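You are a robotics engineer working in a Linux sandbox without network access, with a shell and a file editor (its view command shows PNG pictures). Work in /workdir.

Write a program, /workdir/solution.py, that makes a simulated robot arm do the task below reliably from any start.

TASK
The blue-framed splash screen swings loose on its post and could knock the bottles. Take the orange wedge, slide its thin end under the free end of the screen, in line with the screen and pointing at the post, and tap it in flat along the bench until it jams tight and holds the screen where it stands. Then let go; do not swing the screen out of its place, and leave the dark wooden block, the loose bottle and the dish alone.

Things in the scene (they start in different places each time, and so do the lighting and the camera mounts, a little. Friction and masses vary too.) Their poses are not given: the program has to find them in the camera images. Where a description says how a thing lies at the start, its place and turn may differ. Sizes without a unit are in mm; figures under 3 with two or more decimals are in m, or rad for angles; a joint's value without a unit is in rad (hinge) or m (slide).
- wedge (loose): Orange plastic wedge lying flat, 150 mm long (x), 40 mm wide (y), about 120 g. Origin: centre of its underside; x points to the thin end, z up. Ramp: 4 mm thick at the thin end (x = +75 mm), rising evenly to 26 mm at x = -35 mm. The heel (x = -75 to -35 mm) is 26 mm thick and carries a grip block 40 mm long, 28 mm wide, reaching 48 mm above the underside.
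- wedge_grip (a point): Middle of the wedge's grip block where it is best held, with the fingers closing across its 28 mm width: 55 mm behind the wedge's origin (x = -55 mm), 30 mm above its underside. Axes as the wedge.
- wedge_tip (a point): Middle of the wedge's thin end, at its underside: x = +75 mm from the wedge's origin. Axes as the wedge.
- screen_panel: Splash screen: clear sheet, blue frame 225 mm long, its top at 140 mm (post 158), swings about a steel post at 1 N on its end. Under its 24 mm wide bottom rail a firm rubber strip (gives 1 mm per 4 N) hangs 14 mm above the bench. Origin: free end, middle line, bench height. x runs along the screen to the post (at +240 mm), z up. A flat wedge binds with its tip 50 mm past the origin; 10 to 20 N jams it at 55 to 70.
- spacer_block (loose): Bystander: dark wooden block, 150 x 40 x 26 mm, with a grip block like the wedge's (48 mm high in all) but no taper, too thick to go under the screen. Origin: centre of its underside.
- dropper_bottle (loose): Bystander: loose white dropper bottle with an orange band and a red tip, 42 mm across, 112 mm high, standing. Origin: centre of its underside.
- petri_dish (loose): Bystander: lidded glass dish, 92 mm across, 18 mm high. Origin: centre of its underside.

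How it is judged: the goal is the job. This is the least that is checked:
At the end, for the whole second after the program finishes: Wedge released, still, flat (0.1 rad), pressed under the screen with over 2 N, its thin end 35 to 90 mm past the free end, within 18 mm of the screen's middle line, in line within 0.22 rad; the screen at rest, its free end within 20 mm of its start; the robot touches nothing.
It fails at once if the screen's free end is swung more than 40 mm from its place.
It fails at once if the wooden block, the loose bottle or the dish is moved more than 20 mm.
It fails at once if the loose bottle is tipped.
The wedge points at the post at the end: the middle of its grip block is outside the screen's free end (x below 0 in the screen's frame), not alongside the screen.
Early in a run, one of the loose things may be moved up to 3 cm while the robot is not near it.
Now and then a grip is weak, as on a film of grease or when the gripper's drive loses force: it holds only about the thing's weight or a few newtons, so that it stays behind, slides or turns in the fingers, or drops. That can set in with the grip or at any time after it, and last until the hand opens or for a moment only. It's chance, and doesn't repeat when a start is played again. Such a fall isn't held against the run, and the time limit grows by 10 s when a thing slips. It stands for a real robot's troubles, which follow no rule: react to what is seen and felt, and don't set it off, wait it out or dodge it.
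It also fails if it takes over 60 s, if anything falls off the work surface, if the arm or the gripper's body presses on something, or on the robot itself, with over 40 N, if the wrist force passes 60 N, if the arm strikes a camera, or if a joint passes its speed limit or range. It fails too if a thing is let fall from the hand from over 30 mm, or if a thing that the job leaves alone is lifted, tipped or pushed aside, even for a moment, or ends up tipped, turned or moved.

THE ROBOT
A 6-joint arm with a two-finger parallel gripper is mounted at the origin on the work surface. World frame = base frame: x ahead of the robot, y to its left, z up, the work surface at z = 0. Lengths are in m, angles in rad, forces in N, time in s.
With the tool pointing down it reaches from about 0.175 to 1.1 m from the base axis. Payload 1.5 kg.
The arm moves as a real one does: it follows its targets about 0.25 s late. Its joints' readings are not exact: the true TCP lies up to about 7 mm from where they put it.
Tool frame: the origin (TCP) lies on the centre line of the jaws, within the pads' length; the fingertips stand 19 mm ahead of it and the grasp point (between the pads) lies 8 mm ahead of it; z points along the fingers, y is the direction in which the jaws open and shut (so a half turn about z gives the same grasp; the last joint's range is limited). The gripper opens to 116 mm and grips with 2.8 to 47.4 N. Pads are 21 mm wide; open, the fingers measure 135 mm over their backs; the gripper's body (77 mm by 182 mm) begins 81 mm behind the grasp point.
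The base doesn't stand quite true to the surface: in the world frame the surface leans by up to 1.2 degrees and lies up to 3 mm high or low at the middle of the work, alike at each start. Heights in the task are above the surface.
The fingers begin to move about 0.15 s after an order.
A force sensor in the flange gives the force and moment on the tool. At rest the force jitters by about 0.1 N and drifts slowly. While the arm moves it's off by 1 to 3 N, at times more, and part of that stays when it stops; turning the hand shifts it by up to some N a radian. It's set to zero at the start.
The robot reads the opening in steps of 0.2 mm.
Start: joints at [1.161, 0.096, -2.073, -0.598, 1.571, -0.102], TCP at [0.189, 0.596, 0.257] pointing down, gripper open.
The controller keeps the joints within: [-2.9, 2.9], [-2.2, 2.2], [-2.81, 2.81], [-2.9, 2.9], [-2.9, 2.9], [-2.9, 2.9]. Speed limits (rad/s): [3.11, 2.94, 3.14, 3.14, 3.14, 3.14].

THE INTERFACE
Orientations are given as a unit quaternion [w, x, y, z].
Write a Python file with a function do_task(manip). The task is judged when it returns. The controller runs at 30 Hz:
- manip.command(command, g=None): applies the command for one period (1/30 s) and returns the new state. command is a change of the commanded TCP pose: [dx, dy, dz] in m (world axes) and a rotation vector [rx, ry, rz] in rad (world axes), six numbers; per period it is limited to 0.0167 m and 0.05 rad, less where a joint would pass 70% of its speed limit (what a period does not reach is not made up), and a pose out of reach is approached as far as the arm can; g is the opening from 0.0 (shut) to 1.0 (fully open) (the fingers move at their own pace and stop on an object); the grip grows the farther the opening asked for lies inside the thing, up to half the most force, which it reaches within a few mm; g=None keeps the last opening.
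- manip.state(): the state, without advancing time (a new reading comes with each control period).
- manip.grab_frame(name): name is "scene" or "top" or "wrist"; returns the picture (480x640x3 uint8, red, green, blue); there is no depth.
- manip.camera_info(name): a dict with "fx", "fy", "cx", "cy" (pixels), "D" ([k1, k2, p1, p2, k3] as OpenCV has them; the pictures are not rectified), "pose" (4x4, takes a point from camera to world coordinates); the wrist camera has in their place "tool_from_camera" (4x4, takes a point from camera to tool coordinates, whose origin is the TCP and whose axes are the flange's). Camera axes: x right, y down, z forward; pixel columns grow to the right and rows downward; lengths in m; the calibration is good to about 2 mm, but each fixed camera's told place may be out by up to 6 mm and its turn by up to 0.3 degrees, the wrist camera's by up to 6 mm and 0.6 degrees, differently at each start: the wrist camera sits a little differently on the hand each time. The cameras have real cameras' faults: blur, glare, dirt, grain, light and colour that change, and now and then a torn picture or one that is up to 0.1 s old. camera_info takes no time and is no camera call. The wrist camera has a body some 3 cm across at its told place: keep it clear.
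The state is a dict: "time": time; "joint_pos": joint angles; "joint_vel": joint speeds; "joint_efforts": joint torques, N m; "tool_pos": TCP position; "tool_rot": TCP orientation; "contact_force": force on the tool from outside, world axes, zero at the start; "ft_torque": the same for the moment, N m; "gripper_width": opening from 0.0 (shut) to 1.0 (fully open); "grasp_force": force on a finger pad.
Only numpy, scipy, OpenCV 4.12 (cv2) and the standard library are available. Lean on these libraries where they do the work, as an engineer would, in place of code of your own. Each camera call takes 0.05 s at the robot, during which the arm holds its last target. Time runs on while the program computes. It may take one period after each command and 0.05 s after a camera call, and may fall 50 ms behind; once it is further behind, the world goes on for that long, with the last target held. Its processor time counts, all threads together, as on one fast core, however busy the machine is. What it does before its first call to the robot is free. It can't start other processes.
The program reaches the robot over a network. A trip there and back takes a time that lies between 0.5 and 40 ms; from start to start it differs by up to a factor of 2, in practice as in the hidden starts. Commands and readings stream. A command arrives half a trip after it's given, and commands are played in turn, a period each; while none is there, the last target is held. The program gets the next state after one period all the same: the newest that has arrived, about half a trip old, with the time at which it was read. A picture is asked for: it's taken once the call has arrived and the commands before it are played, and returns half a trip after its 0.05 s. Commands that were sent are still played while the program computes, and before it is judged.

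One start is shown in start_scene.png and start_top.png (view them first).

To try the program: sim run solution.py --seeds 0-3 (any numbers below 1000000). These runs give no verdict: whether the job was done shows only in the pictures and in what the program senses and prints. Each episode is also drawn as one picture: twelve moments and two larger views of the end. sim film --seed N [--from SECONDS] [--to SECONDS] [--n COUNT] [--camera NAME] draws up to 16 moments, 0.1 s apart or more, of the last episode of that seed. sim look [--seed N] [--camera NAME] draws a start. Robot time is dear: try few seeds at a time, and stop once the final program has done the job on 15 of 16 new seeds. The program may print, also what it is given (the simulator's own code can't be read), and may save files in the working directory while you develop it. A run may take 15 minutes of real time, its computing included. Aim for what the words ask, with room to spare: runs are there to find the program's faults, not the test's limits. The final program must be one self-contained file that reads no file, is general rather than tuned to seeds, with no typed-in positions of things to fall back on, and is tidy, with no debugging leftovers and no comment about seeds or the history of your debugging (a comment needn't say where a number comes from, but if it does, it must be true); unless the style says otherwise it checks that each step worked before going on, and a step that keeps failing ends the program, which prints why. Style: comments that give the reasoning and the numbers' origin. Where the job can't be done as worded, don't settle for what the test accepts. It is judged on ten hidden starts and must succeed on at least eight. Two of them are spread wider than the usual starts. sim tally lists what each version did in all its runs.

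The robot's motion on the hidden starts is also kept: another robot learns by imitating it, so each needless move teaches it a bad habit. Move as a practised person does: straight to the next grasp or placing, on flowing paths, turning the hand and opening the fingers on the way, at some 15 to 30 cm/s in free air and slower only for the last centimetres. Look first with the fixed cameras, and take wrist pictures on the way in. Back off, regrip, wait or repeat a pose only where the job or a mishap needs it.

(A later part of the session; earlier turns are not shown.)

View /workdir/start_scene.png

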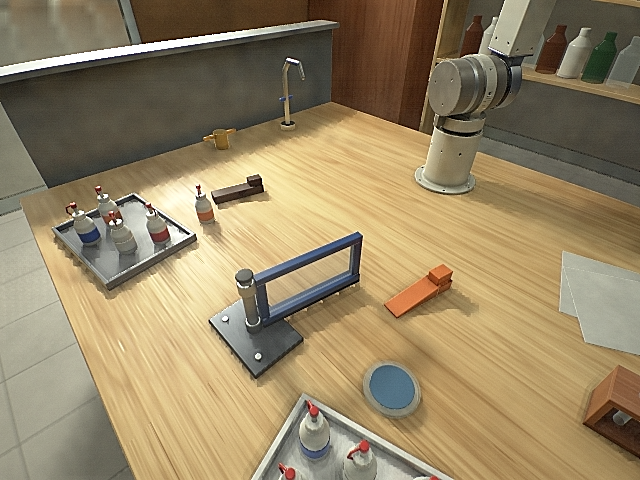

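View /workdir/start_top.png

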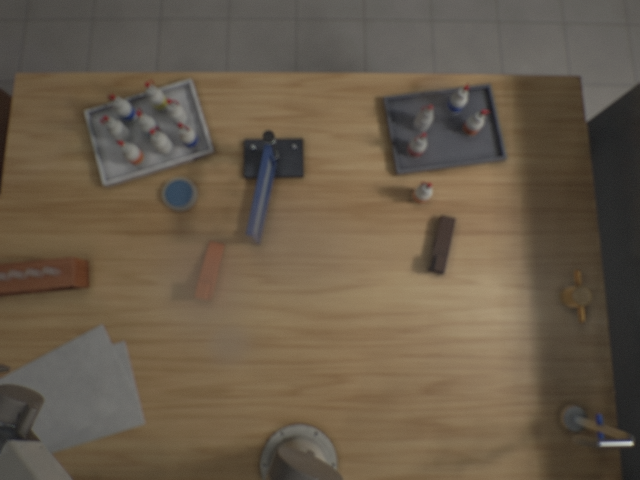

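```bash
cd /workdir; cat > src.py <<'E'
"""Jam the orange wedge under the free end of the splash screen.

1. The fixed cameras find the wedge, the screen and whatever stands in the way.
2. The hand goes to the wedge's grip block, corrected by wrist pictures on the way down.
3. It carries the wedge low, round the obstacles, and sets it down by feel in line with the screen.
4. It slides the thin end under the screen, centres it by a wrist picture, and taps it home with
   short strokes until the force shows that it has jammed.
5. It lets go, rises, and checks the result. A wedge that slips is put down and gripped anew.

Lengths are in m, angles in rad and forces in N, except for box(), which takes mm.
"""
from collections import deque

import cv2
import numpy as np
from scipy.interpolate import BSpline
from scipy.spatial.transform import Rotation

cv2.setNumThreads(1)    # all threads count against the clock, so more of them gain nothing


class Mishap(Exception):
    """A step went wrong in a way that a fresh grip can mend."""


class GiveUp(Exception):
    """The job cannot be finished."""


# ---------------------------------------------------------------- poses and shapes

def pose_of(position, yaw=0.0):
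    """4x4 pose of an upright thing."""
    pose = np.eye(4)
    pose[:2, :2] = [[np.cos(yaw), -np.sin(yaw)], [np.sin(yaw), np.cos(yaw)]]
    pose[:3, 3] = position
    return pose


def apply(pose, points):
    return np.asarray(points) @ pose[:3, :3].T + pose[:3, 3]


def yaw_of(pose):
    return np.arctan2(pose[1, 0], pose[0, 0])


def laid_flat(pose, z):
    return pose_of([*pose[:2, 3], z], yaw_of(pose))


def wrap(angle):
    return (angle + np.pi) % (2 * np.pi) - np.pi


def box(x, y, z, far_top=None):
    """Corners (m) of a box given by its ranges in mm; far_top slopes the top along x."""
    tops = (z[1], z[1] if far_top is None else far_top)
    return np.array([[x[i], y[j], h] for i in (0, 1) for j in (0, 1) for h in (z[0], tops[i])]) / 1000


class Shape:
    """A union of boxes, with points along their edges for matching to pictures."""

    FACES = [(0, 1, 3, 2), (4, 6, 7, 5), (0, 4, 5, 1), (2, 3, 7, 6), (0, 2, 6, 4), (1, 5, 7, 3)]

    def __init__(self, boxes, spacing=0.003):
        self.planes = np.zeros((len(boxes), 6, 4))      # outward normal and offset of each face
        points, tangents, faces = [], [], []
        for b, corners in enumerate(boxes):
            for f, face in enumerate(self.FACES):
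                p = corners[list(face)]
                normal = np.cross(p[1] - p[0], p[2] - p[0])
                normal /= np.linalg.norm(normal)
                self.planes[b, f] = [*normal, -normal @ p[0]]
                for g in range(f):
                    shared = list(set(face) & set(self.FACES[g]))
                    if shared:
                        start, end = corners[shared]
                        length = np.linalg.norm(end - start)
                        count = max(1, round(length / spacing))
                        points += [start + (end - start) * (i + 0.5) / count for i in range(count)]
                        tangents += [(end - start) / length] * count
                        faces += [self.planes[b, [f, g]]] * count
        self.points, self.tangents, self.faces = map(np.array, (points, tangents, faces))

    def covers(self, eye, points):
        """Which of the lines of sight from eye through points meet the shape (in its own frame)."""
        height = self.planes[..., :3] @ eye + self.planes[..., 3]
        slope = self.planes[..., :3] @ (points - eye).T
        reach = -height[..., None] / np.where(slope == 0, 1e-12, slope)
        enter = np.where(slope < 0, reach, 0).max(axis=1)
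        leave = np.where(slope >= 0, reach, np.inf).min(axis=1)
        return (enter < leave).any(axis=0)

    def outline(self, eye):
        """Points on the silhouette as seen from eye, and the unit vectors that lead out of it."""
        facing = self.faces[..., :3] @ eye + self.faces[..., 3] > 0
        rim = facing[:, 0] != facing[:, 1]
        points = self.points[rim]
        out = np.cross(self.tangents[rim], points - eye)
        out *= np.sign(np.einsum("ij,ikj->i", out, self.faces[rim][..., :3]))[:, None]
        out /= np.linalg.norm(out, axis=1, keepdims=True) + 1e-12
        free = ~self.covers(eye, points + 0.0005 * out)
        return points[free], out[free]


def finger_boxes(side, half_opening):
    """Pad and finger in the hand frame: tips 19 mm below the TCP, the rest from wrist pictures."""
    return [box((-w, w), sorted(side * (half_opening + np.array(y))), (-19, top))
            for w, y, top in ((9.5, (0, 3), 37), (10.5, (3, 9.5), 80))]


# The wedge as described, but with its origin on the underside below the grip block's middle.
WEDGE = Shape([box((20, 130), (-20, 20), (0, 26), far_top=4),
               box((-20, 20), (-20, 20), (0, 26)),
               box((-20, 20), (-14, 14), (26, 48))])
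TIP = np.array([0.130, 0, 0])
# Length, height and bottom rail's width are given; the other bars are sized from pictures.
SCREEN = Shape([box((0, 225), (-12, 12), (18, 34)),
                box((0, 225), (-8, 8), (126, 140)),
                box((0, 14), (-8, 8), (34, 126)),
                box((211, 225), (-8, 8), (34, 126))], spacing=0.004)
OPEN_FINGERS = Shape(finger_boxes(-1, 58) + finger_boxes(1, 58), spacing=0.002)
# These only hide other things in wrist pictures; the screen is padded for the error in its pose.
FINGERS = {side: Shape(finger_boxes(side, 0), spacing=1) for side in (-1, 1)}
HOUSING = Shape([box((-42, 42), (-91, 91), (112, 150))], spacing=1)
SCREEN_BULK = Shape([box((-3, 225), (-12, 12), (14, 140))], spacing=1)


# ---------------------------------------------------------------- vision

LOG = np.log(np.arange(256, dtype=np.float32) + 16)     # the 16 keeps down the grain in dark parts
# Weights on (log red, log green, log blue): steps in these hardly change with shade or exposure.
ORANGE, BLUE, DARK = (1.0, -1.0, 0.0), (-1.0, 0.0, 1.0), (-0.33, -0.33, -0.33)
# Share of an outline that must lie on edges: true fits gave 0.55 to 0.95, clutter mostly under 0.35.
MIN_SUPPORT = 0.35

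# How far a guess may be out along and about its own axes.
ROUGHLY_KNOWN = np.array([0.03, 0.03, 0.008, 0.012, 0.012, 0.2])    # the bench leans up to 0.021
LEVEL_KNOWN = np.array([0.015, 0.015, 0.001, 0.005, 0.005, 0.1])
PIVOTING = np.array([0.01, 0.003, 0.0005, 0.005, 0.05, 0.1])        # between the pads, off the bench
SHIFTED = np.array([0.012, 0.012, 0.001, 0.01, 0.01, 0.015])        # the screen: its yaw is well known


class View:
    """A picture with its camera's model and pose; shift_sigma (pixels) allows for error in that."""

    def __init__(self, image, info, pose, shift_sigma=0.01):
        self.image, self.pose, self.shift_sigma = image, np.asarray(pose), shift_sigma
        self.matrix = np.array([[info["fx"], 0, info["cx"]], [0, info["fy"], info["cy"]], [0, 0, 1]])
        self.distortion = np.asarray(info["D"], float)
        self.soft, self.maps = cv2.GaussianBlur(image, (5, 5), 0.9), {}

    def colour(self, weights):
        if weights not in self.maps:
            self.maps[weights] = cv2.transform(cv2.LUT(self.soft, LOG), np.array([weights], np.float32))
        return self.maps[weights]

    def project(self, points):
        """Pixels of world points, their derivatives by the points, and which lie in the picture."""
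        local = apply(np.linalg.inv(self.pose), points)
        # The lens model folds back far off the axis; no camera here sees beyond a slope of 1.25.
        ahead = np.hypot(local[:, 0], local[:, 1]) < 1.25 * local[:, 2]
        local[~ahead] = (0, 0, 1)
        pixels, jacobian = cv2.projectPoints(local, np.zeros(3), np.zeros(3), self.matrix, self.distortion)
        pixels = pixels[:, 0]
        seen = ahead & ((pixels > 3) & (pixels < np.array(self.image.shape[1::-1]) - 4)).all(axis=1)
        return pixels, jacobian[:, 3:6].reshape(-1, 2, 3) @ self.pose[:3, :3].T, seen


class Grid:
    """Square cells over part of the bench, for looking at pictures as if from straight above."""

    def __init__(self, low, high, cell):
        self.low, self.cell = np.asarray(low, float), cell
        self.size = tuple(4 * np.ceil((np.asarray(high) - low) / cell / 4).astype(int))

    def place(self, index):
        return self.low + self.cell * np.asarray(index)

    def index(self, points):
        return ((points[..., :2] - self.low) / self.cell).round().astype(int).clip(0, np.array(self.size) - 1)

    def read(self, picture, points):
        index = self.index(points)
        return picture[index[..., 0], index[..., 1]]

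    def plan_view(self, view, z, picture):
        """A picture of the view laid onto the plane at height z, and which cells it covers."""
        # The mapping is smooth, so it is worked out for every fourth cell and interpolated.
        index = np.moveaxis(np.mgrid[1.5:self.size[0]:4, 1.5:self.size[1]:4], 0, -1)
        xy = self.place(index).reshape(-1, 2)
        pixels, _, seen = view.project(np.column_stack([xy, np.full(len(xy), z)]))
        table = np.column_stack([pixels, seen]).astype(np.float32).reshape(*index.shape[:2], 3)
        table = cv2.resize(table, self.size[::-1], interpolation=cv2.INTER_LINEAR)
        return cv2.remap(picture, table[..., 0], table[..., 1], cv2.INTER_LINEAR), table[..., 2] > 0.999

    def excess(self, view, z, channel, against):
        """How much more of one colour than of another there is, each relative to the bench's wood.

        Wood comes out near 0 in light and shade. Dark things stay low too, which helps to tell
        the orange wedge from the wooden block of much the same hue.
        """
        rgb, seen = self.plan_view(view, z, view.soft)
        if not seen[::3, ::3].any():
            return np.zeros(self.size, np.float32)
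        wood = np.median(rgb[::3, ::3][seen[::3, ::3]], axis=0) + 1
        return np.float32((rgb[..., channel] / wood[channel] - rgb[..., against] / wood[against]) * seen)

    def find_bars(self, picture, length, width, turns, count):
        """The best places (xy, angle, contrast) for a bright bar in a darker rim, by matched filter."""
        half = int((length / 2 + 0.03) / self.cell)
        x, y = np.mgrid[-half:half + 1, -half:half + 1] * self.cell
        angles, scores = np.arange(turns) * np.pi / turns, []
        for angle in angles:
            beyond = np.maximum(np.abs(x * np.cos(angle) + y * np.sin(angle)) - length / 2,
                                np.abs(y * np.cos(angle) - x * np.sin(angle)) - width / 2)
            bar, rim = beyond < 0, (beyond > 0.006) & (beyond < 0.026)
            kernel = np.float32(bar / bar.sum() - rim / rim.sum())
            scores.append(cv2.filter2D(picture, -1, kernel, borderType=cv2.BORDER_CONSTANT))
        scores = np.array(scores)
        best = scores.max(axis=0)
        found = []
        for _ in range(count):
            i, j = np.unravel_index(best.argmax(), best.shape)
            found.append((self.place((i, j)), angles[scores[:, i, j].argmax()], best[i, j]))
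            cv2.circle(best, (int(j), int(i)), half, -1.0, -1)
        return found


def match_edges(shape, pose, view, shift, weights, reach, hidden_by):
    """Seek the colour step across the shape's outline, up to reach (m) from where pose puts it.

    Gives, for each outline point in view: the distance to the step (pixels), its strength, and
    how the outline moves with the pose and with the picture's shift. None if too little shows.
    """
    eye = view.pose[:3, 3]
    points, out = shape.outline(apply(np.linalg.inv(pose), eye))
    if not len(points):
        return None
    points, out = apply(pose, points), out @ pose[:3, :3].T
    pixels, jacobian, seen = view.project(points)
    for other, other_pose in hidden_by:
        back = np.linalg.inv(other_pose)
        for side in (-0.002, 0.002):
            seen &= ~other.covers(apply(back, eye), apply(back, points + side * out))
    if seen.sum() < 4:
        return None
    points, out, pixels, jacobian = points[seen], out[seen], pixels[seen] + shift, jacobian[seen]
    along = np.einsum("nij,nj->ni", jacobian, np.cross(out, points - eye))
    normal = np.column_stack([along[:, 1], -along[:, 0]]) / np.linalg.norm(along, axis=1, keepdims=True)
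    scale = np.einsum("ni,nij,nj->n", normal, jacobian, out)        # pixels per metre
    normal *= np.sign(scale)[:, None]
    span = max(3, int(reach * np.abs(scale).mean()))
    offsets = np.arange(-span - 2, span + 3)
    probes = np.float32(pixels[:, None] + offsets[:, None] * normal[:, None])
    profile = cv2.remap(view.colour(weights), probes, None, cv2.INTER_LINEAR, borderMode=cv2.BORDER_REPLICATE)
    step = (profile[:, :-4] + profile[:, 1:-3] - profile[:, 3:-1] - profile[:, 4:]) / 2
    # Of two steps alike, the nearer is the likelier. A parabola places it between pixels.
    peak = (step * (1 - 0.4 * (offsets[2:-2] / span) ** 2)).argmax(axis=1).clip(1, 2 * span - 1)
    before, strength, after = (step[np.arange(len(step)), peak + k] for k in (-1, 0, 1))
    fraction = ((after - before) / np.maximum(2 * (2 * strength - before - after), 1e-6)).clip(-1, 1)
    by_move = np.einsum("ni,nij->nj", normal, jacobian)
    by_turn = np.cross(points - pose[:3, 3], by_move)
    rotation = pose[:3, :3]
    return peak - span + fraction, strength, np.hstack([by_move @ rotation, by_turn @ rotation]), normal


def fit(shape, guess, views, weights, sigma, reach, hidden_by=()):
    """Refine a pose until the shape's outline lies on the colour edges of all views.

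    sigma: how far the guess may be out along and about its own axes; reach: how far from it
    edges are sought at first. Returns the pose and the share of the outline that lies on edges.
    """
    prior = 1 / np.concatenate([sigma] + [[view.shift_sigma] * 2 for view in views]) ** 2
    state, pose, support = np.zeros(len(prior)), guess, 0.0
    for distance in np.geomspace(reach, 0.003, 4):
        rows, gaps, trust = [], [], []
        for k, view in enumerate(views):
            columns = slice(6 + 2 * k, 8 + 2 * k)
            match = match_edges(shape, pose, view, state[columns], weights, distance, hidden_by)
            if match is not None:
                gap, strength, by_pose, by_shift = match
                row = np.zeros((len(gap), len(prior)))
                row[:, :6], row[:, columns] = by_pose, by_shift
                rows.append(row)
                gaps.append(gap)
                # A step under 0.04 counts as grain or wood figure, from 0.16 on as a clear edge.
                trust.append(((strength - 0.04) / 0.12).clip(0, 1))
        if not rows:
            return guess, 0.0
        rows, gaps, trust = np.vstack(rows), np.concatenate(gaps), np.concatenate(trust)
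        change = np.zeros(len(prior))
        for _ in range(5):      # least squares, reweighted (Cauchy) against false edges
            miss = gaps - rows @ change
            spread = max(1.0, 1.5 * np.abs(miss) @ trust / (trust.sum() + 1e-9))
            # Neighbouring points err together, so each counts as if it were good to 2 pixels.
            weighted = rows.T * (trust / (1 + (miss / spread) ** 2) / 2 ** 2)
            change = np.linalg.solve(weighted @ rows + np.diag(prior), weighted @ gaps - prior * state)
        state += change
        moved = pose_of(state[:3])
        moved[:3, :3] = Rotation.from_rotvec(state[3:6]).as_matrix()
        pose = guess @ moved
        support = np.mean(trust * np.exp(-((gaps - rows @ change) / 1.5) ** 2))
    log('    fit', {id(WEDGE): 'wedge', id(SCREEN): 'screen'}.get(id(shape), 'fingers'), np.round(state[:3] * 1000, 1), np.round(state[3:6], 3), 'support %.2f n %d' % (support, len(gaps)))
    return pose, support


def brightness(pose, views):
    """1 if the thing at pose is as bright in red as the wood beside it (wedge), 0 if dark (block)."""
    x = np.linspace(-0.01, 0.12, 14)
    on = np.column_stack([x, 0 * x, np.interp(x, (0.019, 0.02, 0.13), (0.048, 0.026, 0.004))])
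    beside = np.array([(along, y, 0) for along in x for y in (-0.06, 0.06)])
    ratios = []
    for view in views:
        reds = []
        for points in (on, beside):
            pixels, _, seen = view.project(apply(pose, points))
            columns, rows = pixels[seen].astype(int).T
            reds.append(view.soft[rows, columns, 0] + 1.0)
        if all(map(len, reds)):
            ratios.append(np.median(reds[0]) / np.median(reds[1]))
    return np.interp(np.mean(ratios), (0.45, 0.8), (0, 1)) if ratios else 0.0


def find_wedge(views, grid, z, candidates, hidden_by=()):
    """Pose of the wedge lying at about height z within the grid, or None."""
    orange = sum(grid.excess(view, z + 0.02, 0, 1) for view in views) / len(views)
    best_score, best = 0.03, None       # the wedge scored 0.09 or more
    for xy, angle, contrast in grid.find_bars(orange, 0.150, 0.040, 12, candidates):
        for yaw in (angle, angle + np.pi):      # the outline tells the heel from the thin end
            guess = pose_of([*xy, z], yaw) @ pose_of([-0.055, 0, 0])
            pose, support = fit(WEDGE, guess, views, ORANGE, ROUGHLY_KNOWN, 0.02, hidden_by)
            score = contrast * support * brightness(pose, views)
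            log('    cand', xy, round(yaw, 2), round(contrast, 3), round(support, 2), round(score, 3))
            if support > MIN_SUPPORT and score > best_score:
                best_score, best = score, pose
    return best


def find_screen(views, grid):
    """Pose of the screen, or None. Its two rails make one blue bar when each is laid at its height."""
    blue = sum(grid.excess(view, z, 2, 0).clip(0, 1) for view in views for z in (0.028, 0.134))
    (xy, angle, _), = grid.find_bars(blue, 0.225, 0.020, 24, 1)
    ends = [pose_of([*xy, 0], yaw) @ pose_of([-0.1125, 0, 0]) for yaw in (angle, angle + np.pi)]
    # The post's end is the one with the grey foot plate, not wood, on both sides of it.
    grey = sum(grid.excess(view, 0.008, 2, 0).clip(0, 0.2) for view in views)
    plate = [(x, y, 0) for x in np.linspace(0.21, 0.27, 7) for y in (-0.05, -0.04, -0.03, 0.03, 0.04, 0.05)]
    guess = max(ends, key=lambda pose: grid.read(grey, apply(pose, plate)).mean())
    pose, support = fit(SCREEN, guess, views, BLUE, ROUGHLY_KNOWN, 0.02)
    return pose if support > MIN_SUPPORT else None


def clearance_map(views, grid, screen, wedge):
    """For each cell, the distance to the nearest thing that the carried wedge must go round.

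    A thing stands where both cameras see, at one height, something unlike the wood around it:
    paler or bluer (bottles, dish), redder (the bottles' bands) or far darker (block).
    """
    masks = []
    for view in views:
        wood = cv2.medianBlur(cv2.resize(view.image, None, fx=0.25, fy=0.25, interpolation=cv2.INTER_AREA), 25)
        wood = cv2.resize(wood, view.image.shape[1::-1])
        red, green, blue = cv2.split(view.soft / (wood + np.float32(1)))
        masks.append(np.uint8((blue - red > 0.12) | (red - green > 0.12) | (red < 0.55)))
    taken = np.zeros(grid.size, np.uint8)
    for z in (0.03, 0.05, 0.07):
        both = np.all([np.logical_and(*grid.plan_view(view, z, mask)) for view, mask in zip(views, masks)], axis=0)
        taken |= cv2.morphologyEx(np.uint8(both), cv2.MORPH_OPEN, np.ones((3, 3), np.uint8))
    # Wipe out the wedge itself with its shadow, and draw in the screen from its pose.
    for pose, ends, width, value in ((wedge, (-0.01, 0.12), 0.11, 0), (screen, (0.01, 0.24), 0.024, 1)):
        cells = grid.index(apply(pose, [(x, 0, 0) for x in ends]))[:, ::-1]
        cv2.line(taken, cells[0].tolist(), cells[1].tolist(), value, round(width / grid.cell))
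    return cv2.distanceTransform(1 - taken, cv2.DIST_L2, 5) * grid.cell


# ---------------------------------------------------------------- motion
# A hand pose is (x, y, z, yaw) of the TCP, fingers straight down, the wrist camera on the yaw side.

PERIOD = 1 / 30
LAG = 0.25                          # s by which the arm follows its targets
MAX_OPENING = 0.116
UPRIGHT = np.diag([1.0, -1.0, -1.0, 1.0])       # tool frame <-> hand frame (z up, like the wedge's)
CRUISE, ACCELERATION = 0.28, 0.6    # m/s and m/s2 in free air
TURN_RATE = 1.15                    # rad/s; the controller allows 1.5
WRIST_RANGE = 2.86                  # just inside the last joint's 2.9


def curve(controls):
    """A smooth path from the first to the last hand pose, drawn towards those between."""
    degree = min(2, len(controls) - 1)
    knots = np.r_[[0] * degree, np.linspace(0, 1, len(controls) - degree + 1), [1] * degree]
    return BSpline(knots, np.array(controls), degree)(np.linspace(0, 1, 150))


def strides(path):
    """Lengths of a path's pieces, a turn counting as the distance covered in the same time."""
    steps = np.diff(path, axis=0)
    return np.maximum(np.linalg.norm(steps[:, :3], axis=1), np.abs(steps[:, 3]) * CRUISE / TURN_RATE) + 1e-9


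def timed(path, first, top=CRUISE, creep=(0.0, 0.0)):
    """The path as one pose per period, from speed first to rest. creep = (last stretch, its speed)."""
    lengths = strides(path)
    done = np.r_[0, np.cumsum(lengths)]
    heading = np.diff(path[:, :3], axis=0) / lengths[:, None]
    bend = np.r_[0, np.linalg.norm(np.diff(heading, axis=0), axis=1) / lengths[1:], 0]
    square = np.where(done[-1] - done < creep[0], creep[1], top) ** 2
    square = np.minimum(square, 1.5 * ACCELERATION / (bend + 1e-6))
    square[0], square[-1] = first ** 2, 0
    # The square of the speed may change by 2a per metre, both speeding up and slowing down.
    gain = 2 * ACCELERATION * done
    square = np.minimum(np.minimum.accumulate(square - gain) + gain,
                        np.minimum.accumulate((square + gain)[::-1])[::-1] - gain)
    speed = np.sqrt(square.clip(0)) + 1e-4
    times = np.r_[0, np.cumsum(2 * lengths / (speed[1:] + speed[:-1]))]
    ticks = np.linspace(0, times[-1], max(1, round(times[-1] / PERIOD)) + 1)[1:]
    return np.column_stack([np.interp(ticks, times, column) for column in path.T])


def raised(hand, height):
    return hand + (0, 0, height, 0)


def at_height(hand, z):
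    return raised(hand, z - hand[2])


class Arm:
    """Keeps the commanded hand pose, and gives the robot's readings in the hand frame."""

    def __init__(self, manip):
        self.manip, self.state = manip, manip.state()
        frame, joints = self.frame(), self.state["joint_pos"]
        # With the hand pointing down, yaw = first joint - last joint, and the TCP lies a fixed
        # distance beside the arm's plane.
        self.sidestep = frame[1, 3] * np.cos(joints[0]) - frame[0, 3] * np.sin(joints[0])
        yaw = joints[0] - joints[5]
        self.target = np.r_[frame[:3, 3], yaw + wrap(yaw_of(frame) - yaw)]
        self.rotation = Rotation.from_matrix(frame[:3, :3])
        self.velocity = np.zeros(4)
        self.forces = deque([np.zeros(3)] * 10, maxlen=10)
        self.mount = UPRIGHT @ manip.camera_info("wrist")["tool_from_camera"]

    def frame(self):
        frame = pose_of(self.state["tool_pos"])
        frame[:3, :3] = Rotation.from_quat(self.state["tool_rot"], scalar_first=True).as_matrix()
        return frame @ UPRIGHT

    def height(self):
        return self.state["tool_pos"][2]

    def opening(self):
        return self.state["gripper_width"] * MAX_OPENING

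    def force(self, readings=1):
        return np.median(list(self.forces)[-readings:], axis=0)

    def base_angle(self, position):
        return np.arctan2(position[1], position[0]) - np.arcsin(self.sidestep / np.hypot(*position[:2]))

    def hand_at(self, position, yaw):
        """The hand pose nearest to the given one that the last joint allows."""
        base = self.base_angle(position)
        return np.r_[position, base + np.clip(wrap(yaw - base), -WRIST_RANGE, WRIST_RANGE)]

    def step(self, target, opening=None):
        base = self.base_angle(target)
        move = np.r_[target[:3], np.clip(target[3], base - WRIST_RANGE, base + WRIST_RANGE)] - self.target
        # The controller drops what exceeds its limits per period (0.0167 m, 0.05 rad, and for
        # the last joint 0.073 rad), which would leave our record of the target wrong.
        last_joint = move[3] - (base - self.base_angle(self.target))
        move /= max(1, np.linalg.norm(move[:3]) / 0.016, abs(move[3]) / 0.048, abs(last_joint) / 0.068)
        self.target, self.velocity = self.target + move, move / PERIOD
        rotation = Rotation.from_euler("z", self.target[3])
        turn, self.rotation = (rotation * self.rotation.inv()).as_rotvec(), rotation
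        self.state = self.manip.command([*move[:3], *turn], None if opening is None else opening / MAX_OPENING)
        self.forces.append(np.asarray(self.state["contact_force"]))

    def route(self, *controls, **pace):
        """Poses, one per period, that lead on smoothly from the present motion past the controls."""
        speed = np.linalg.norm(self.velocity[:3])
        lead = [self.target + self.velocity * speed / (2 * ACCELERATION)] if speed > 0.03 else []
        return timed(curve([self.target, *lead, *controls]), speed, **pace)

    def follow(self, poses, opening=None, until=lambda: False):
        """Step through the poses; True if until() ended it early."""
        for pose in poses:
            self.step(pose, opening)
            if until():
                return True
        return False

    def resting(self, seconds):
        return [self.target] * round(seconds / PERIOD)

    def stop_here(self):
        """Take back the part of the commanded path that the lagging arm has not yet covered."""
        self.step(np.r_[self.state["tool_pos"], self.target[3]])
        self.velocity = np.zeros(4)

    def fixed_views(self):
        # 2 pixels: the usual error of a told camera pose (up to 6 mm and 0.3 degrees).
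        infos = {name: self.manip.camera_info(name) for name in ("scene", "top")}
        return [View(self.manip.grab_frame(name), info, info["pose"], 2.0) for name, info in infos.items()]

    def wrist_view(self):
        """A wrist picture, the hand's frame when it was taken, and the hand's parts that hide things."""
        before, then = self.frame(), self.state["time"]
        image = self.manip.grab_frame("wrist")
        self.state = self.manip.state()
        # The picture is from the start of the call's 0.05 s, the new reading from its end.
        back = 0.05 / max(self.state["time"] - then, 0.05)
        frame = self.frame()
        frame[:3, 3] += back * (before[:3, 3] - frame[:3, 3])
        frame[:3, :3] = pose_of(0, back * wrap(yaw_of(before) - yaw_of(frame)))[:3, :3] @ frame[:3, :3]
        parts = [(shape, frame @ pose_of([0, side * self.opening() / 2, 0])) for side, shape in FINGERS.items()]
        return View(image, self.manip.camera_info("wrist"), frame @ self.mount), frame, parts + [(HOUSING, frame)]

    def calibrate_mount(self):
        """Correct the wrist camera's told pose (up to 6 mm out) by where it sees the open fingers."""
        view, frame, parts = self.wrist_view()
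        sigma = np.array([0.004, 0.004, 0.004, 0.002, 0.002, 0.006])
        seen, support = fit(OPEN_FINGERS, frame, [view], DARK, sigma, 0.01, parts[-1:])
        error = np.linalg.inv(frame) @ seen
        if support > MIN_SUPPORT and np.linalg.norm(error[:3, 3]) < 0.012:
            self.mount = np.linalg.inv(error) @ self.mount


# ---------------------------------------------------------------- the job
# "Depth" is how far the wedge's thin end lies past the screen's free end.

BENCH = Grid((0.1, -0.8), (1.1, 0.8), 0.005)    # the part of the bench within the arm's reach
# TCP above the wedge's underside: the fingertips, 19 mm lower, clear the 26 mm heel by 6 mm and
# hold the upper 16 mm of the grip block.
GRIP_HEIGHT = 0.051
ASTRIDE = 0.070         # opening that leaves 15 mm on each side of the 40 mm heel
SQUEEZE = 0.015         # far enough inside the 28 mm block for the full 23.7 N
WEAK_GRIP = 16.0        # pad force under which the grip has failed
LOOK_HEIGHT = 0.14      # above the grip; from there the wrist camera sees well beyond the wedge
CARRY_HEIGHT = 0.045    # over the dish, and low enough for a dropped wedge to land upright
BERTH = 0.065           # half the wedge's width, the 30 mm a thing may have been moved, 15 mm error
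LANDING_DEPTH = -0.035  # fixed cameras and arm together may be some 15 mm out
BIND_DEPTH = 0.050      # given: here the ramp meets the rubber strip
MAX_DEPTH = 0.076       # leaves 15 mm between the gripper's body and the screen
JAM_FORCE = 15.0        # the middle of the given 10 to 20 N
PRESS = 2.5             # keeps the wedge on the bench while it slides
ATTEMPTS = 6


class Job:
    def __init__(self, manip):
        self.arm = Arm(manip)
        self.wedge = self.screen = self.clearance = None
        self.held = None            # the wedge's pose in the hand frame, from closing to opening
        self.airborne = False
        self.weak_periods = 0
        self.tare = np.zeros(3)     # the force sensor's reading with nothing touched

    def run(self):
        self.survey()
        self.reach()
        for _ in range(ATTEMPTS):
            try:
                self.close()
                if not self.in_lane():
                    self.carry()
                self.slide_in()
                self.tap_home()
                self.let_go()
                return
            except Mishap as mishap:
                print(f"{self.arm.state['time']:.1f} s: {mishap}; gripping anew")
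                self.recover()
        raise GiveUp(f"the wedge was not jammed after {ATTEMPTS} grips")

    # ---- where things are

    def survey(self):
        self.arm.calibrate_mount()
        for _ in range(3):      # a single picture may be spoilt
            views = self.arm.fixed_views()
            self.wedge, self.screen = find_wedge(views, BENCH, 0.0, 3), find_screen(views, BENCH)
            if self.wedge is not None and self.screen is not None:
                self.clearance = clearance_map(views, BENCH, self.screen, self.wedge)
                log('survey', self.wedge[:3, 3], yaw_of(self.wedge), self.screen[:3, 3], yaw_of(self.screen))
                return
        raise GiveUp(f"the fixed cameras do not show the {'wedge' if self.wedge is None else 'screen'}")

    def placing(self):
        """Depth of the wedge, its thin end's offset from the screen's middle line, and its skew."""
        relative = np.linalg.inv(self.screen) @ self.wedge
        depth, offset, _ = apply(relative, TIP)
        return depth, offset, yaw_of(relative)

    def in_lane(self):
        """Whether the wedge lies so nearly in front of the screen that it can be slid into line."""
        depth, offset, skew = self.placing()
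        return depth > -0.08 and abs(offset) < 0.06 and abs(skew) < 0.5

    def grip_pose(self):
        return self.arm.hand_at(self.wedge[:3, 3] + (0, 0, GRIP_HEIGHT), yaw_of(self.wedge))

    def lane_pose(self, depth):
        """The hand pose, at its present height, that holds the wedge in line at this depth."""
        hand = laid_flat(self.screen, 0) @ pose_of([depth - TIP[0], 0, 0]) @ np.linalg.inv(laid_flat(self.held, 0))
        return self.arm.hand_at([*hand[:2, 3], self.arm.target[2]], yaw_of(hand))

    def look(self):
        """A wrist picture, the hand's frame, and all that may hide the wedge in it."""
        view, frame, parts = self.arm.wrist_view()
        return view, frame, parts + [(SCREEN_BULK, self.screen)]

    def sight_wedge(self, picture, sigma, reach):
        """Correct the wedge's pose from a wrist picture; False if it is not near where it should be."""
        view, _, parts = picture
        pose, support = fit(WEDGE, self.wedge, [view], ORANGE, sigma, reach, parts)
        if support > MIN_SUPPORT:
            self.wedge = pose
        return support > MIN_SUPPORT

    def sight_screen(self, view):
        """Correct the screen's pose. Seen in one picture with the wedge, camera errors cancel."""
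        pose, support = fit(SCREEN, laid_flat(self.screen, self.wedge[2, 3]), [view], BLUE, SHIFTED, 0.018)
        if support > MIN_SUPPORT:
            self.screen = pose
        return support > MIN_SUPPORT

    # ---- taking the wedge

    def reach(self):
        """Bring the open fingers astride the grip block, from wherever the hand is."""
        arm = self.arm
        for _ in range(4):
            grip = self.grip_pose()
            if arm.target[2] > grip[2] + LOOK_HEIGHT + 0.03:
                # Swoop in; the picture is due once the path runs straight down.
                arm.follow(arm.route(raised(grip, 0.19), raised(grip, 0.05), grip, creep=(0.1, 0.12)),
                           ASTRIDE, until=lambda: arm.target[2] < grip[2] + 0.085)
            else:
                above = raised(grip, LOOK_HEIGHT)
                arm.follow(arm.route(at_height(arm.target + LAG * arm.velocity, above[2]), above), ASTRIDE)
                arm.follow(arm.resting(LAG))
            if self.spot_wedge(grip) and self.descend():
                return
        raise GiveUp("the fingers could not be brought to the wedge's grip block")

    def spot_wedge(self, grip):
        """Find the wedge from above; True if it is near enough to grip to go straight down to it."""
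        view, _, parts = self.look()
        middle = apply(self.wedge, [0.055, 0, 0])
        found = find_wedge([view], Grid(middle[:2] - 0.16, middle[:2] + 0.16, 0.005), middle[2], 1, parts)
        if found is None:
            print("the wrist camera does not show the wedge; asking the fixed cameras")
            found = find_wedge(self.arm.fixed_views(), BENCH, middle[2], 3)
            if found is None:
                return False
        self.wedge = found
        change = self.grip_pose() - grip
        log(self.arm.state['time'], 'spot', change)
        return np.linalg.norm(change[:2]) < 0.06 and abs(change[3]) < 0.5

    def descend(self):
        """Go down astride the block; False if the wedge is not there or a finger lands on something."""
        arm, grip, free = self.arm, self.grip_pose(), self.arm.force(10)

        def bumped():
            return arm.force(2)[2] - free[2] > 8

        # The second picture, taken slowly and close, gives the height to about 2 mm.
        arm.follow(arm.route(raised(grip, 0.06), grip, top=0.15, creep=(0.03, 0.06)),
                   until=lambda: arm.height() < grip[2] + 0.03 or bumped())
        if not bumped() and any(self.sight_wedge(self.look(), ROUGHLY_KNOWN, 0.01) for _ in range(2)):
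            log(self.arm.state['time'], 'second', self.grip_pose() - grip, self.grip_pose())
            if not arm.follow(arm.route(self.grip_pose(), top=0.06), until=bumped):
                return True
        arm.stop_here()
        return False

    def close(self):
        """Grip the block, and note how the wedge sits in the hand."""
        arm = self.arm
        for _ in range(round(1.2 / PERIOD)):
            before = arm.opening()
            arm.step(arm.target, SQUEEZE)
            if arm.state["grasp_force"] < 1:
                self.tare = arm.force(3)
            elif abs(arm.opening() - before) < 0.0003:
                break
        self.weak_periods = 0
        log(arm.state['time'], 'closed', arm.opening(), arm.state['grasp_force'])
        # 28 mm across the block, up to 34 mm if it sits askew; 40 mm is the heel.
        if arm.opening() > 0.036:
            self.wedge = pose_of([0, 0, 0.005]) @ self.wedge
            raise Mishap("the fingers closed on the heel")
        if arm.opening() < 0.024:
            raise Mishap("the fingers closed on nothing")
        picture = self.look()
        if not self.sight_wedge(picture, LEVEL_KNOWN, 0.02):
            picture = self.look()
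            if not self.sight_wedge(picture, LEVEL_KNOWN, 0.02):
                raise Mishap("the wedge is not seen in the hand")
        self.held = np.linalg.inv(picture[1]) @ self.wedge
        log('held', self.held[:3, 3], yaw_of(self.held))
        if arm.state["grasp_force"] < WEAK_GRIP:
            raise Mishap("the grip is weak")

    def feel_grip(self):
        """Called each period while holding: follow the wedge, and notice a drop or a failing grip."""
        if self.arm.opening() < 0.024:
            raise Mishap("the wedge slipped out of the fingers")
        self.wedge = self.arm.frame() @ self.held
        self.weak_periods = self.weak_periods + 1 if self.arm.state["grasp_force"] < WEAK_GRIP else 0
        if self.weak_periods > 4:
            raise Mishap("the grip has weakened")

    def check_seat(self):
        """See that the wedge still sits in the hand as it was gripped; returns the view."""
        for _ in range(2):      # one bad picture is no reason to grip anew
            view, frame, parts = self.look()
            expected = frame @ self.held
            sigma = PIVOTING if self.airborne else LEVEL_KNOWN
            seen, support = fit(WEDGE, expected, [view], ORANGE, sigma, 0.012, parts)
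            moved = np.linalg.inv(expected) @ seen
            turned = Rotation.from_matrix(moved[:3, :3]).magnitude()
            if support > MIN_SUPPORT and np.linalg.norm(moved[:3, 3]) < 0.005 and turned < 0.08:
                return view
        raise Mishap("the wedge has moved in the fingers")

    # ---- carrying it

    def plan_carry(self, end):
        """Controls of the shortest of a few arcs to end that gives everything a wide berth."""
        start = self.arm.target
        lifted, over = raised(start, CARRY_HEIGHT), at_height(end, start[2] + CARRY_HEIGHT)
        spine = apply(self.held, np.linspace((0, 0, 0), TIP, 6))[:, :2] @ (1, 1j)

        def arc(inwards, turned):
            """Bulging towards the base by inwards, with this share of the turn done half-way."""
            via = (lifted + over) / 2
            via[:2] *= 1 - inwards / np.hypot(*via[:2])
            via[3] = start[3] + turned * (end[3] - start[3])
            return [lifted, via, over, end]

        def cost(controls):
            path = curve([start, *controls])
            swept = (path[:, :2] @ (1, 1j))[:, None] + np.exp(1j * path[:, 3:]) * spine
            room = BENCH.read(self.clearance, np.stack([swept.real, swept.imag], axis=-1))
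            # The arm's own foot and its inner reach limit (0.175 m) are obstacles as well.
            room = np.minimum(room, np.abs(swept) - 0.175).min(axis=1)
            return strides(path) @ (1 + 60 * (1 - room[1:] / BERTH).clip(0) ** 2)

        arcs = [arc(inwards, turned) for inwards in (0, 0.04, 0.08, 0.12, 0.17) for turned in (0.5, 0.25, 0.75, 0, 1)]
        log('plan', np.argmin([cost(a) for a in arcs]), round(cost(arcs[0]), 2), round(min(cost(a) for a in arcs), 2))
        return min(arcs, key=cost)

    def carry(self):
        """Take the wedge to the front of the screen and set it down there."""
        arm = self.arm
        start, landing = arm.target, self.lane_pose(LANDING_DEPTH)
        # The bench may be higher there by its lean of up to 0.021; below that, feel for it.
        lean = 0.021 * np.linalg.norm(landing[:2] - start[:2]) + 0.002
        poses = arm.route(*self.plan_carry(raised(landing, lean)))
        self.airborne = True
        # Look at the wedge once it is off the bench, and again before it comes down.
        for part in np.split(poses[:-1], sorted([round(0.7 / PERIOD), len(poses) - round(0.5 / PERIOD)])):
            arm.follow(part, until=self.feel_grip)
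            if np.array_equal(arm.target, poses[-2]) or np.allclose(arm.target, poses[-2], atol=1e-4):
                break
            self.check_seat()
        self.tare = arm.force(10)
        if not self.lower(landing[2] - lean - 0.008, 4.0, self.feel_grip):
            raise Mishap("the wedge did not meet the bench")
        self.airborne = False
        # A wedge that pointed at the base, beyond the last joint's range, was gripped askew on
        # the pads' edges. That would not stand the push, and here the hand can square up to it.
        if abs(yaw_of(self.held)) > 0.06:
            self.regrip()
            self.close()

    def lower(self, floor, force, check):
        """Go down until the bench pushes back by force; False if the TCP gets to floor untouched."""
        arm = self.arm

        def touching():
            check()
            return arm.force()[2] - self.tare[2] > force

        # At 20 mm/s the lagging arm (about 5 N/mm) presses with under 20 N before it stops.
        touched = arm.follow(arm.route(at_height(arm.target, floor), top=0.02), until=touching)
        arm.stop_here()
        log(arm.state['time'], 'touch', touched, arm.target, arm.force() - self.tare)
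        return touched

    # ---- driving it in

    def load(self):
        """The force with which the wedge resists being pushed towards the post."""
        return -(self.arm.force(3) - self.tare) @ self.screen[:3, 0]

    def glide(self, poses, until=lambda: False):
        """Follow the poses along the bench, the height yielding so as to keep a light pressure."""
        arm = self.arm
        level = arm.target[2]
        for pose in poses:
            # 0.012 mm per N and period is slow enough to be steady with 5 N/mm and the arm's lag.
            rise = 1.2e-5 * np.clip(arm.force(3)[2] - self.tare[2] - PRESS, -8, 8)
            arm.step(at_height(pose, np.clip(arm.target[2] + rise, level - 0.002, level + 0.004)))
            self.feel_grip()
            if until():
                return True
        return False

    def slide_in(self):
        """Slide the wedge, centred, to where it begins to bind. Up to there it is free to steer."""
        arm = self.arm
        depth, offset, skew = self.placing()
        log(arm.state['time'], 'slide', self.placing())
        if depth > 0.04:
            if abs(offset) < 0.008 and abs(skew) < 0.1:
                return
            # Straightening it under the strip would drag the screen along: draw it back first.
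            back = np.r_[-(depth - 0.02) * self.wedge[:2, 0], 0, 0]
            self.glide(arm.route(arm.target + back, top=0.06))

        def snagged():
            if self.load() > 9 and self.placing()[0] < 0.035:
                arm.stop_here()
                self.glide(arm.route(self.lane_pose(LANDING_DEPTH), top=0.06))
                raise Mishap("the wedge snagged on its way under the screen")

        # The screen's foot comes into the wrist picture once the thin end is under it.
        self.glide(arm.route(self.lane_pose(max(min(depth, 0.02), LANDING_DEPTH)), self.lane_pose(0.035), top=0.08),
                   until=snagged)
        self.glide(arm.resting(LAG), until=lambda: self.placing()[0] > 0.022)
        if not any(self.sight_screen(self.check_seat()) for _ in range(2)):
            print("the wrist camera does not show the screen's end; going by the fixed cameras")
        log(arm.state['time'], 'aligned', self.placing(), self.load())
        self.glide(arm.route(self.lane_pose(BIND_DEPTH - 0.012), self.lane_pose(BIND_DEPTH), top=0.05))

    def tap_home(self):
        """Short strokes, each with a pause in which the force settles and can be trusted."""
        arm = self.arm
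        for _ in range(14):
            # 5 mm add about 4 N; smaller strokes near the end keep the last one under 20 N.
            length = 0.005 if self.load() < 10 else 0.003
            stroke = np.r_[length * self.screen[:2, 0], 0, 0]
            self.glide([arm.target + stroke * min(1, k / 2) for k in range(1, 11)], until=lambda: self.load() > 25)
            self.check_seat()
            depth, load = self.placing()[0], self.load()
            log(arm.state['time'], 'tap', np.round(self.placing(), 4), round(load, 1), arm.force(3) - self.tare, arm.target[2])
            # On slippery surfaces the full force is never needed: the strip is 5 mm deep in by then.
            if load > JAM_FORCE - 1 or (depth > MAX_DEPTH - 0.003 and load > 5):
                print(f"jammed with {load:.0f} N")
                return
            if depth > MAX_DEPTH - 0.003:
                break
        raise Mishap("the wedge does not jam")

    def open(self):
        arm = self.arm
        self.held = None
        arm.follow(arm.resting(0.8), ASTRIDE, until=lambda: arm.opening() > 0.048)

    def let_go(self):
        """Release, rise clear, and see that the wedge has stayed in."""
        arm = self.arm
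        self.open()
        arm.follow(arm.route(raised(arm.target, 0.1)))
        arm.follow(arm.resting(LAG))
        for _ in range(2):
            picture = self.look()
            if self.sight_screen(picture[0]) and self.sight_wedge(picture, LEVEL_KNOWN, 0.02):
                depth, offset, skew = self.placing()
                report = f"{depth * 1000:.0f} mm in, {offset * 1000:.0f} mm off the middle line, skew {skew:.2f} rad"
                if depth < BIND_DEPTH + 0.002 or abs(offset) > 0.015 or abs(skew) > 0.18:
                    raise Mishap(f"the wedge lies badly: {report}")
                print(f"done: the wedge is {report}")
                return
        print("the wedge jammed by feel, but the last pictures could not confirm its place")

    # ---- mishaps

    def recover(self):
        """Get the wedge onto the bench and the open fingers astride its block again."""
        arm = self.arm
        if self.airborne and arm.opening() > 0.024:
            self.put_down()
        if self.airborne:
            self.wedge = laid_flat(self.wedge, self.level)
        self.airborne = False
        self.regrip()

    def put_down(self):
        """Lower a wedge that hangs badly, so that it does not fall when the fingers open."""
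        arm = self.arm
        self.tare = arm.force(10)

        def follow_wedge():
            if arm.opening() > 0.024:
                self.wedge = arm.frame() @ self.held

        def over():
            follow_wedge()
            return arm.opening() < 0.024 or arm.force(2)[2] - self.tare[2] > 8

        # It may hang up to 16 mm lower than it was gripped. 8 N turn a drooping wedge level again.
        z = self.level + GRIP_HEIGHT
        stop = arm.target + LAG * arm.velocity * (1, 1, 0, 1)
        if not arm.follow(arm.route(stop, at_height(stop, min(stop[2], z + 0.022))), until=over):
            arm.follow(arm.route(at_height(stop, z - 0.012), top=0.025), until=over)
        arm.stop_here()

    def regrip(self):
        """Open, and shift the hand to the block if it is still between the fingers; else start from above."""
        arm = self.arm
        if arm.opening() > 0.024 and arm.height() < self.wedge[2, 3] + GRIP_HEIGHT + 0.02:
            self.open()
            if any(self.sight_wedge(self.look(), LEVEL_KNOWN, 0.025) for _ in range(2)):
                grip = self.grip_pose()
                along, across, _ = apply(np.linalg.inv(arm.frame()), grip[:3])
                log(arm.state['time'], 'regrip', grip - arm.target)
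                if abs(along) < 0.04 and abs(across) < 0.012 and abs(grip[3] - arm.target[3]) < 0.4:
                    arm.follow(arm.route(grip, top=0.08))
                    return
        self.held = None
        self.reach()


def do_task(manip):
    try:
        Job(manip).run()
    except GiveUp as reason:
        print(f"giving up: {reason}")
E
python3 - <<'E'
s=open('/workdir/src.py').read()
s=s.replace('''        # Look at the wedge once it is off the bench, and again before it comes down.
        for part in np.split(poses[:-1], sorted([round(0.7 / PERIOD), len(poses) - round(0.5 / PERIOD)])):
            arm.follow(part, until=self.feel_grip)
            if np.array_equal(arm.target, poses[-2]) or np.allclose(arm.target, poses[-2], atol=1e-4):
                break
            self.check_seat()
''','''        # Look at the wedge once it is off the bench, and again before it comes down.
        looks = (round(0.7 / PERIOD), len(poses) - round(0.45 / PERIOD))
        for period, pose in enumerate(poses):
            arm.step(pose)
            self.feel_grip()
            if period in looks:
                self.check_seat()
''')
s=s.replace("        self.airborne = True\n","        self.airborne, self.level = True, self.wedge[2, 3]\n")
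s=s.replace("        self.airborne = False\n        self.weak","        self.airborne = False\n        self.level = 0.0            # the bench's height where the wedge was last lifted\n        self.weak")
open('/workdir/src.py','w').write(s)
E
cat > build.sh <<'E'
cd /workdir
(cat src.py; echo; echo 'def log(*a): print(*a)'; cat rec.py) > dev.py
(cat src.py; echo; echo 'def log(*a): print(*a)') > vis.py
grep -v '^ *log(' src.py > solution.py
E
sh build.sh; sim run dev.py --seeds 7,0
```

```text
seed 7: ran (17.16 s, 0.17 s of it while the program computed)
  peaks (forces smoothed over 0.04 s; joint_speed as a share of its limit): {'wrist_N': 42.89, 'joint_speed': 0.56}
  printed:
        fit fingers [0.1 2.1 3.9] [0.    0.002 0.004] support 0.80 n 160
        fit wedge [-2.4  2.5 -1.6] [-0.003 -0.002  0.027] support 0.80 n 298
        cand [ 0.455 -0.44 ] 2.09 0.207 0.8 0.166
        fit wedge [ 1.6 -1.9  2.3] [ 0.001 -0.003  0.014] support 0.63 n 288
        cand [ 0.455 -0.44 ] 5.24 0.207 0.63 0.131
        fit wedge [-10.8  -6.3   5.1] [-0.005  0.001  0.096] support 0.32 n 306
        cand [ 1.   -0.29] 1.57 0.141 0.32 0.045
        fit wedge [-86.7  -0.2   7.4] [-0.    -0.006  0.012] support 0.27 n 280
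        cand [ 1.   -0.29] 4.71 0.141 0.27 0.037
        fit wedge [-32.9   0.8   4.3] [ 0.003  0.001 -0.035] support 0.29 n 297
        cand [ 1.   -0.18] 1.57 0.123 0.29 0.035
        fit wedge [-40.9   0.5  -1.3] [ 0.001 -0.003  0.027] support 0.26 n 286
        cand [ 1.   -0.18] 4.71 0.123 0.26 0.032
        fit screen [2.9 2.6 0.2] [-0.001 -0.007 -0.016] support 0.78 n 493
    survey [ 0.4815 -0.491  -0.0016] 2.1210368925034477 [0.5367 0.0168 0.0002] -0.1470021479119738
        fit wedge [ 9.2 -0.1 -5.7] [ 0.003 -0.003  0.017] support 0.53 n 150
        cand [ 0.4427 -0.4591] 2.09 0.256 0.53 0.136
        fit wedge [-2.4 -0.1 -6.6] [-0.003 -0.004 -0.015] support 0.44 n 146
        cand [ 0.4427 -0.4591] 5.24 0.256 0.44 0.112
    5.1167 spot [-0.0158 -0.0077 -0.0055 -0.0252]
        fit wedge [-0.3 -0.1 -0.7] [-0.002 -0.002  0.004] support 0.57 n 145
    6.0167 second [ 0.0002 -0.0002 -0.0007  0.0001] [ 0.466  -0.4988  0.0432  1.9468]
    6.8167 closed 0.03039475952421997 21.19892004826397
        fit wedge [-0.  -0.7  0. ] [-0.     0.    -0.007] support 0.64 n 115
    held [-0.0006 -0.0004 -0.052 ] 0.16148684506013863
    plan 22 3.36 1.31
        fit wedge [ 0.5  0.4 -0.2] [-0.    -0.005 -0.002] support 0.81 n 116
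        fit wedge [-0.   0.3 -0.2] [0.001 0.014 0.005] support 0.69 n 117
    10.3833 touch True [ 0.3835  0.0376  0.0517 -0.3085] [-4.2123 -0.8967 14.6324]
        fit wedge [ 4.9  1.4 -2. ] [-0.     0.002 -0.004] support 0.52 n 143
    10.8167 regrip [ 0.0042  0.0007 -0.003   0.1575]
    11.9833 closed 0.02792518531287709 23.63541215658188
        fit wedge [-0.  -1.8 -0. ] [0.001 0.    0.012] support 0.57 n 106
    held [-0.0096  0.0003 -0.0534] 0.01479670407583362
    12.0417 slide (np.float64(-0.02064146821749402), np.float64(-0.0013655625889684533), np.float64(0.007570241327605441))
        fit wedge [ 0.3 -0.1  0.2] [0.    0.    0.003] support 0.54 n 70
        fit screen [0.8 1.4 0.2] [ 0.011  0.014 -0.002] support 0.31 n 49
        fit wedge [ 0.1 -0.2  0.1] [0.    0.    0.005] support 0.54 n 67
        fit screen [16.5 -0.5  0.2] [-0.002 -0.097 -0.001] support 0.51 n 55
    13.1333 aligned (np.float64(0.016411322304126202), np.float64(0.0010239394944053432), np.float64(0.003586147170693797)) 1.486253547829719
        fit wedge [-0.  -0.3 -0. ] [ 0.    -0.    -0.004] support 0.99 n 14
    14.2333 tap [ 0.0567 -0.0001  0.0013] 21.9 [-24.8688   2.6974  30.4284] 0.05012766283498123
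    jammed with 22 N
        fit screen [-15.5   1.8  -0. ] [ 0.009  0.001 -0.013] support 0.97 n 61
        fit wedge [-0.4 -0.  -0.1] [-0.     0.     0.016] support 0.58 n 92
    done: the wedge is 72 mm in, 1 mm off the middle line, skew 0.03 rad
    /workdir/data/run_315890.pkl
seed 0: ran (17.3 s, 0.28 s of it while the program computed)
  peaks (forces smoothed over 0.04 s; joint_speed as a share of its limit): {'wrist_N': 26.24, 'joint_speed': 0.46}
  printed:
        fit fingers [-2.8 -0.9  3.9] [0.001 0.001 0.006] support 0.79 n 150
        fit wedge [ 2.9  0.1 12.2] [ 0.001  0.002 -0.003] support 0.73 n 285
        cand [0.53 0.41] 2.88 0.224 0.73 0.165
        fit wedge [-2.6  0.5 10.3] [-0.004 -0.012 -0.035] support 0.48 n 302
        cand [0.53 0.41] 6.02 0.224 0.48 0.108
        fit wedge [ 3.6 -6.   0.5] [ 0.001 -0.001 -0.029] support 0.22 n 299
        cand [ 0.995 -0.165] 1.57 0.115 0.22 0.025
        fit wedge [0.3 6.4 1.8] [ 0.002 -0.004  0.016] support 0.22 n 285
        cand [ 0.995 -0.165] 4.71 0.115 0.22 0.025
        fit wedge [23.7  4.8  6.8] [-0.004 -0.006 -0.097] support 0.29 n 298
        cand [ 0.765 -0.34 ] 1.57 0.111 0.29 0.032
        fit wedge [5.  0.9 4.4] [ 0.001 -0.004  0.007] support 0.32 n 273
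        cand [ 0.765 -0.34 ] 4.71 0.111 0.32 0.036
        fit screen [-3.9 -7.   0.7] [ 0.011 -0.009  0.066] support 0.73 n 499
    survey [0.5803 0.3964 0.0122] 2.8768270884753253 [ 0.5836 -0.027   0.0007] 0.06611266954171248
        fit wedge [ 2.  -0.3 -7.9] [ 0.     0.    -0.019] support 0.31 n 135
        cand [0.5272 0.4058] 2.88 0.154 0.31 0.048
        fit wedge [ 4.5  1.7 -5.9] [-0.     0.001 -0.008] support 0.32 n 127
        cand [0.5272 0.4058] 6.02 0.154 0.32 0.049
    the wrist camera does not show the wedge; asking the fixed cameras
        fit wedge [14.7  4.4  5. ] [-0.004 -0.007 -0.082] support 0.30 n 298
        cand [ 0.765 -0.335] 1.57 0.123 0.3 0.036
        fit wedge [14.9  1.   0.3] [ 0.001 -0.006 -0.021] support 0.32 n 272
        cand [ 0.765 -0.335] 4.71 0.123 0.32 0.039
        fit wedge [ 2.3 -4.   1.1] [-0.001 -0.002 -0.08 ] support 0.23 n 293
        cand [ 0.945 -0.205] 0.0 0.118 0.23 0.014
        fit wedge [ 3.5  9.5 -1.4] [-0.    -0.002 -0.025] support 0.20 n 296
        cand [ 0.945 -0.205] 3.14 0.118 0.2 0.012
        fit wedge [19.3  2.2 -1.9] [ 0.001 -0.001  0.004] support 0.35 n 285
        cand [0.545 0.405] 2.88 0.11 0.35 0.039
        fit wedge [ 4.5  2.8 -6.1] [-0.006 -0.003 -0.057] support 0.27 n 309
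        cand [0.545 0.405] 6.02 0.11 0.27 0.03
    2.7 spot [-0.0014 -0.0028 -0.002   0.0071]
        fit wedge [  1.6  -0.3 -17.4] [ 0.    -0.001 -0.015] support 0.41 n 135
    3.7333 second [-0.0015  0.0007 -0.0174 -0.0154] [0.5774 0.3944 0.0438 2.8686]
    4.7667 closed 0.03875331839338046 23.695389925000683
    4.8 s: the fingers closed on the heel; gripping anew
        fit wedge [-1.3 -0.3 -0.2] [ 0.001 -0.001 -0.001] support 0.36 n 135
    5.125 regrip [ 0.0014 -0.0001  0.0048 -0.0008]
    5.8583 closed 0.02792518531287709 23.7966929315553
        fit wedge [ 0.5 -0.4 -0.1] [ 0.    -0.     0.002] support 0.37 n 107
    held [-0.0009 -0.0008 -0.0506] 0.0022708216494847604
    plan 22 1.48 1.15
        fit wedge [-2.   0.7  0.2] [ 0.    -0.066  0.004] support 0.60 n 107
        fit wedge [-2.2  1.4  0.1] [-0.    -0.07  -0.007] support 0.60 n 107
    10.225 touch True [ 0.4206 -0.0367  0.0437  0.0638] [-5.006   0.2379 19.6587]
    10.225 slide (np.float64(-0.03417846627864263), np.float64(0.00018471281275154243), np.float64(2.191391704909561e-05))
        fit wedge [-5.4  2.5 -0.7] [ 0.     0.001 -0.004] support 0.62 n 90
        fit wedge [-5.4  2.4 -0.7] [ 0.     0.001 -0.002] support 0.62 n 85
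    11.4 s: the wedge has moved in the fingers; gripping anew
        fit wedge [ 6.5  1.1 -0.8] [0.    0.001 0.013] support 0.56 n 106
    11.825 regrip [-0.0066  0.0001  0.0007  0.0158]
    12.5917 closed 0.028115152559903468 23.306517004966736
        fit wedge [-0.5  2.8 -1.2] [ 0.     0.002 -0.025] support 0.52 n 86
    held [-0.0009  0.0014 -0.0526] -0.02679721939813681
    12.6583 slide (np.float64(0.02867840087765816), np.float64(0.002609787853581882), np.float64(-0.011858877062603072))
        fit wedge [-0.5  0.1 -0.8] [ 0.     0.001 -0.001] support 0.56 n 87
        fit screen [2.2 3.4 0.3] [ 0.017 -0.012  0.002] support 0.71 n 41
    13.125 aligned (np.float64(0.024970169500130396), np.float64(-0.0018879279217525182), np.float64(-0.007083769680148292)) -0.11976330553846619
        fit wedge [-0.1 -1.  -0.3] [-0.     0.     0.026] support 0.58 n 50
    13.9583 tap [ 0.0532 -0.0007 -0.0007] 9.6 [-9.6998 -1.6916 13.5058] 0.043722278319669655
        fit wedge [-0.1 -1.1 -0.2] [-0.     0.     0.034] support 0.56 n 40
    14.3583 tap [ 0.0578 -0.0003 -0.0008] 14.5 [-14.6662  -1.6145  17.3634] 0.044682278319669644
    jammed with 15 N
        fit screen [-1.3  0.8  0.1] [ 0.014 -0.001 -0.01 ] support 0.86 n 44
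        fit wedge [ 1.2  0.4 -0.2] [-0. -0. -0.] support 0.45 n 100
    done: the wedge is 60 mm in, -0 mm off the middle line, skew 0.01 rad
    /workdir/data/run_335211.pkl
seed 0 drawn, picture: /workdir/pics/film_16_0.png
seed 7 drawn, picture: /workdir/pics/film_16_7.png
2 run
```

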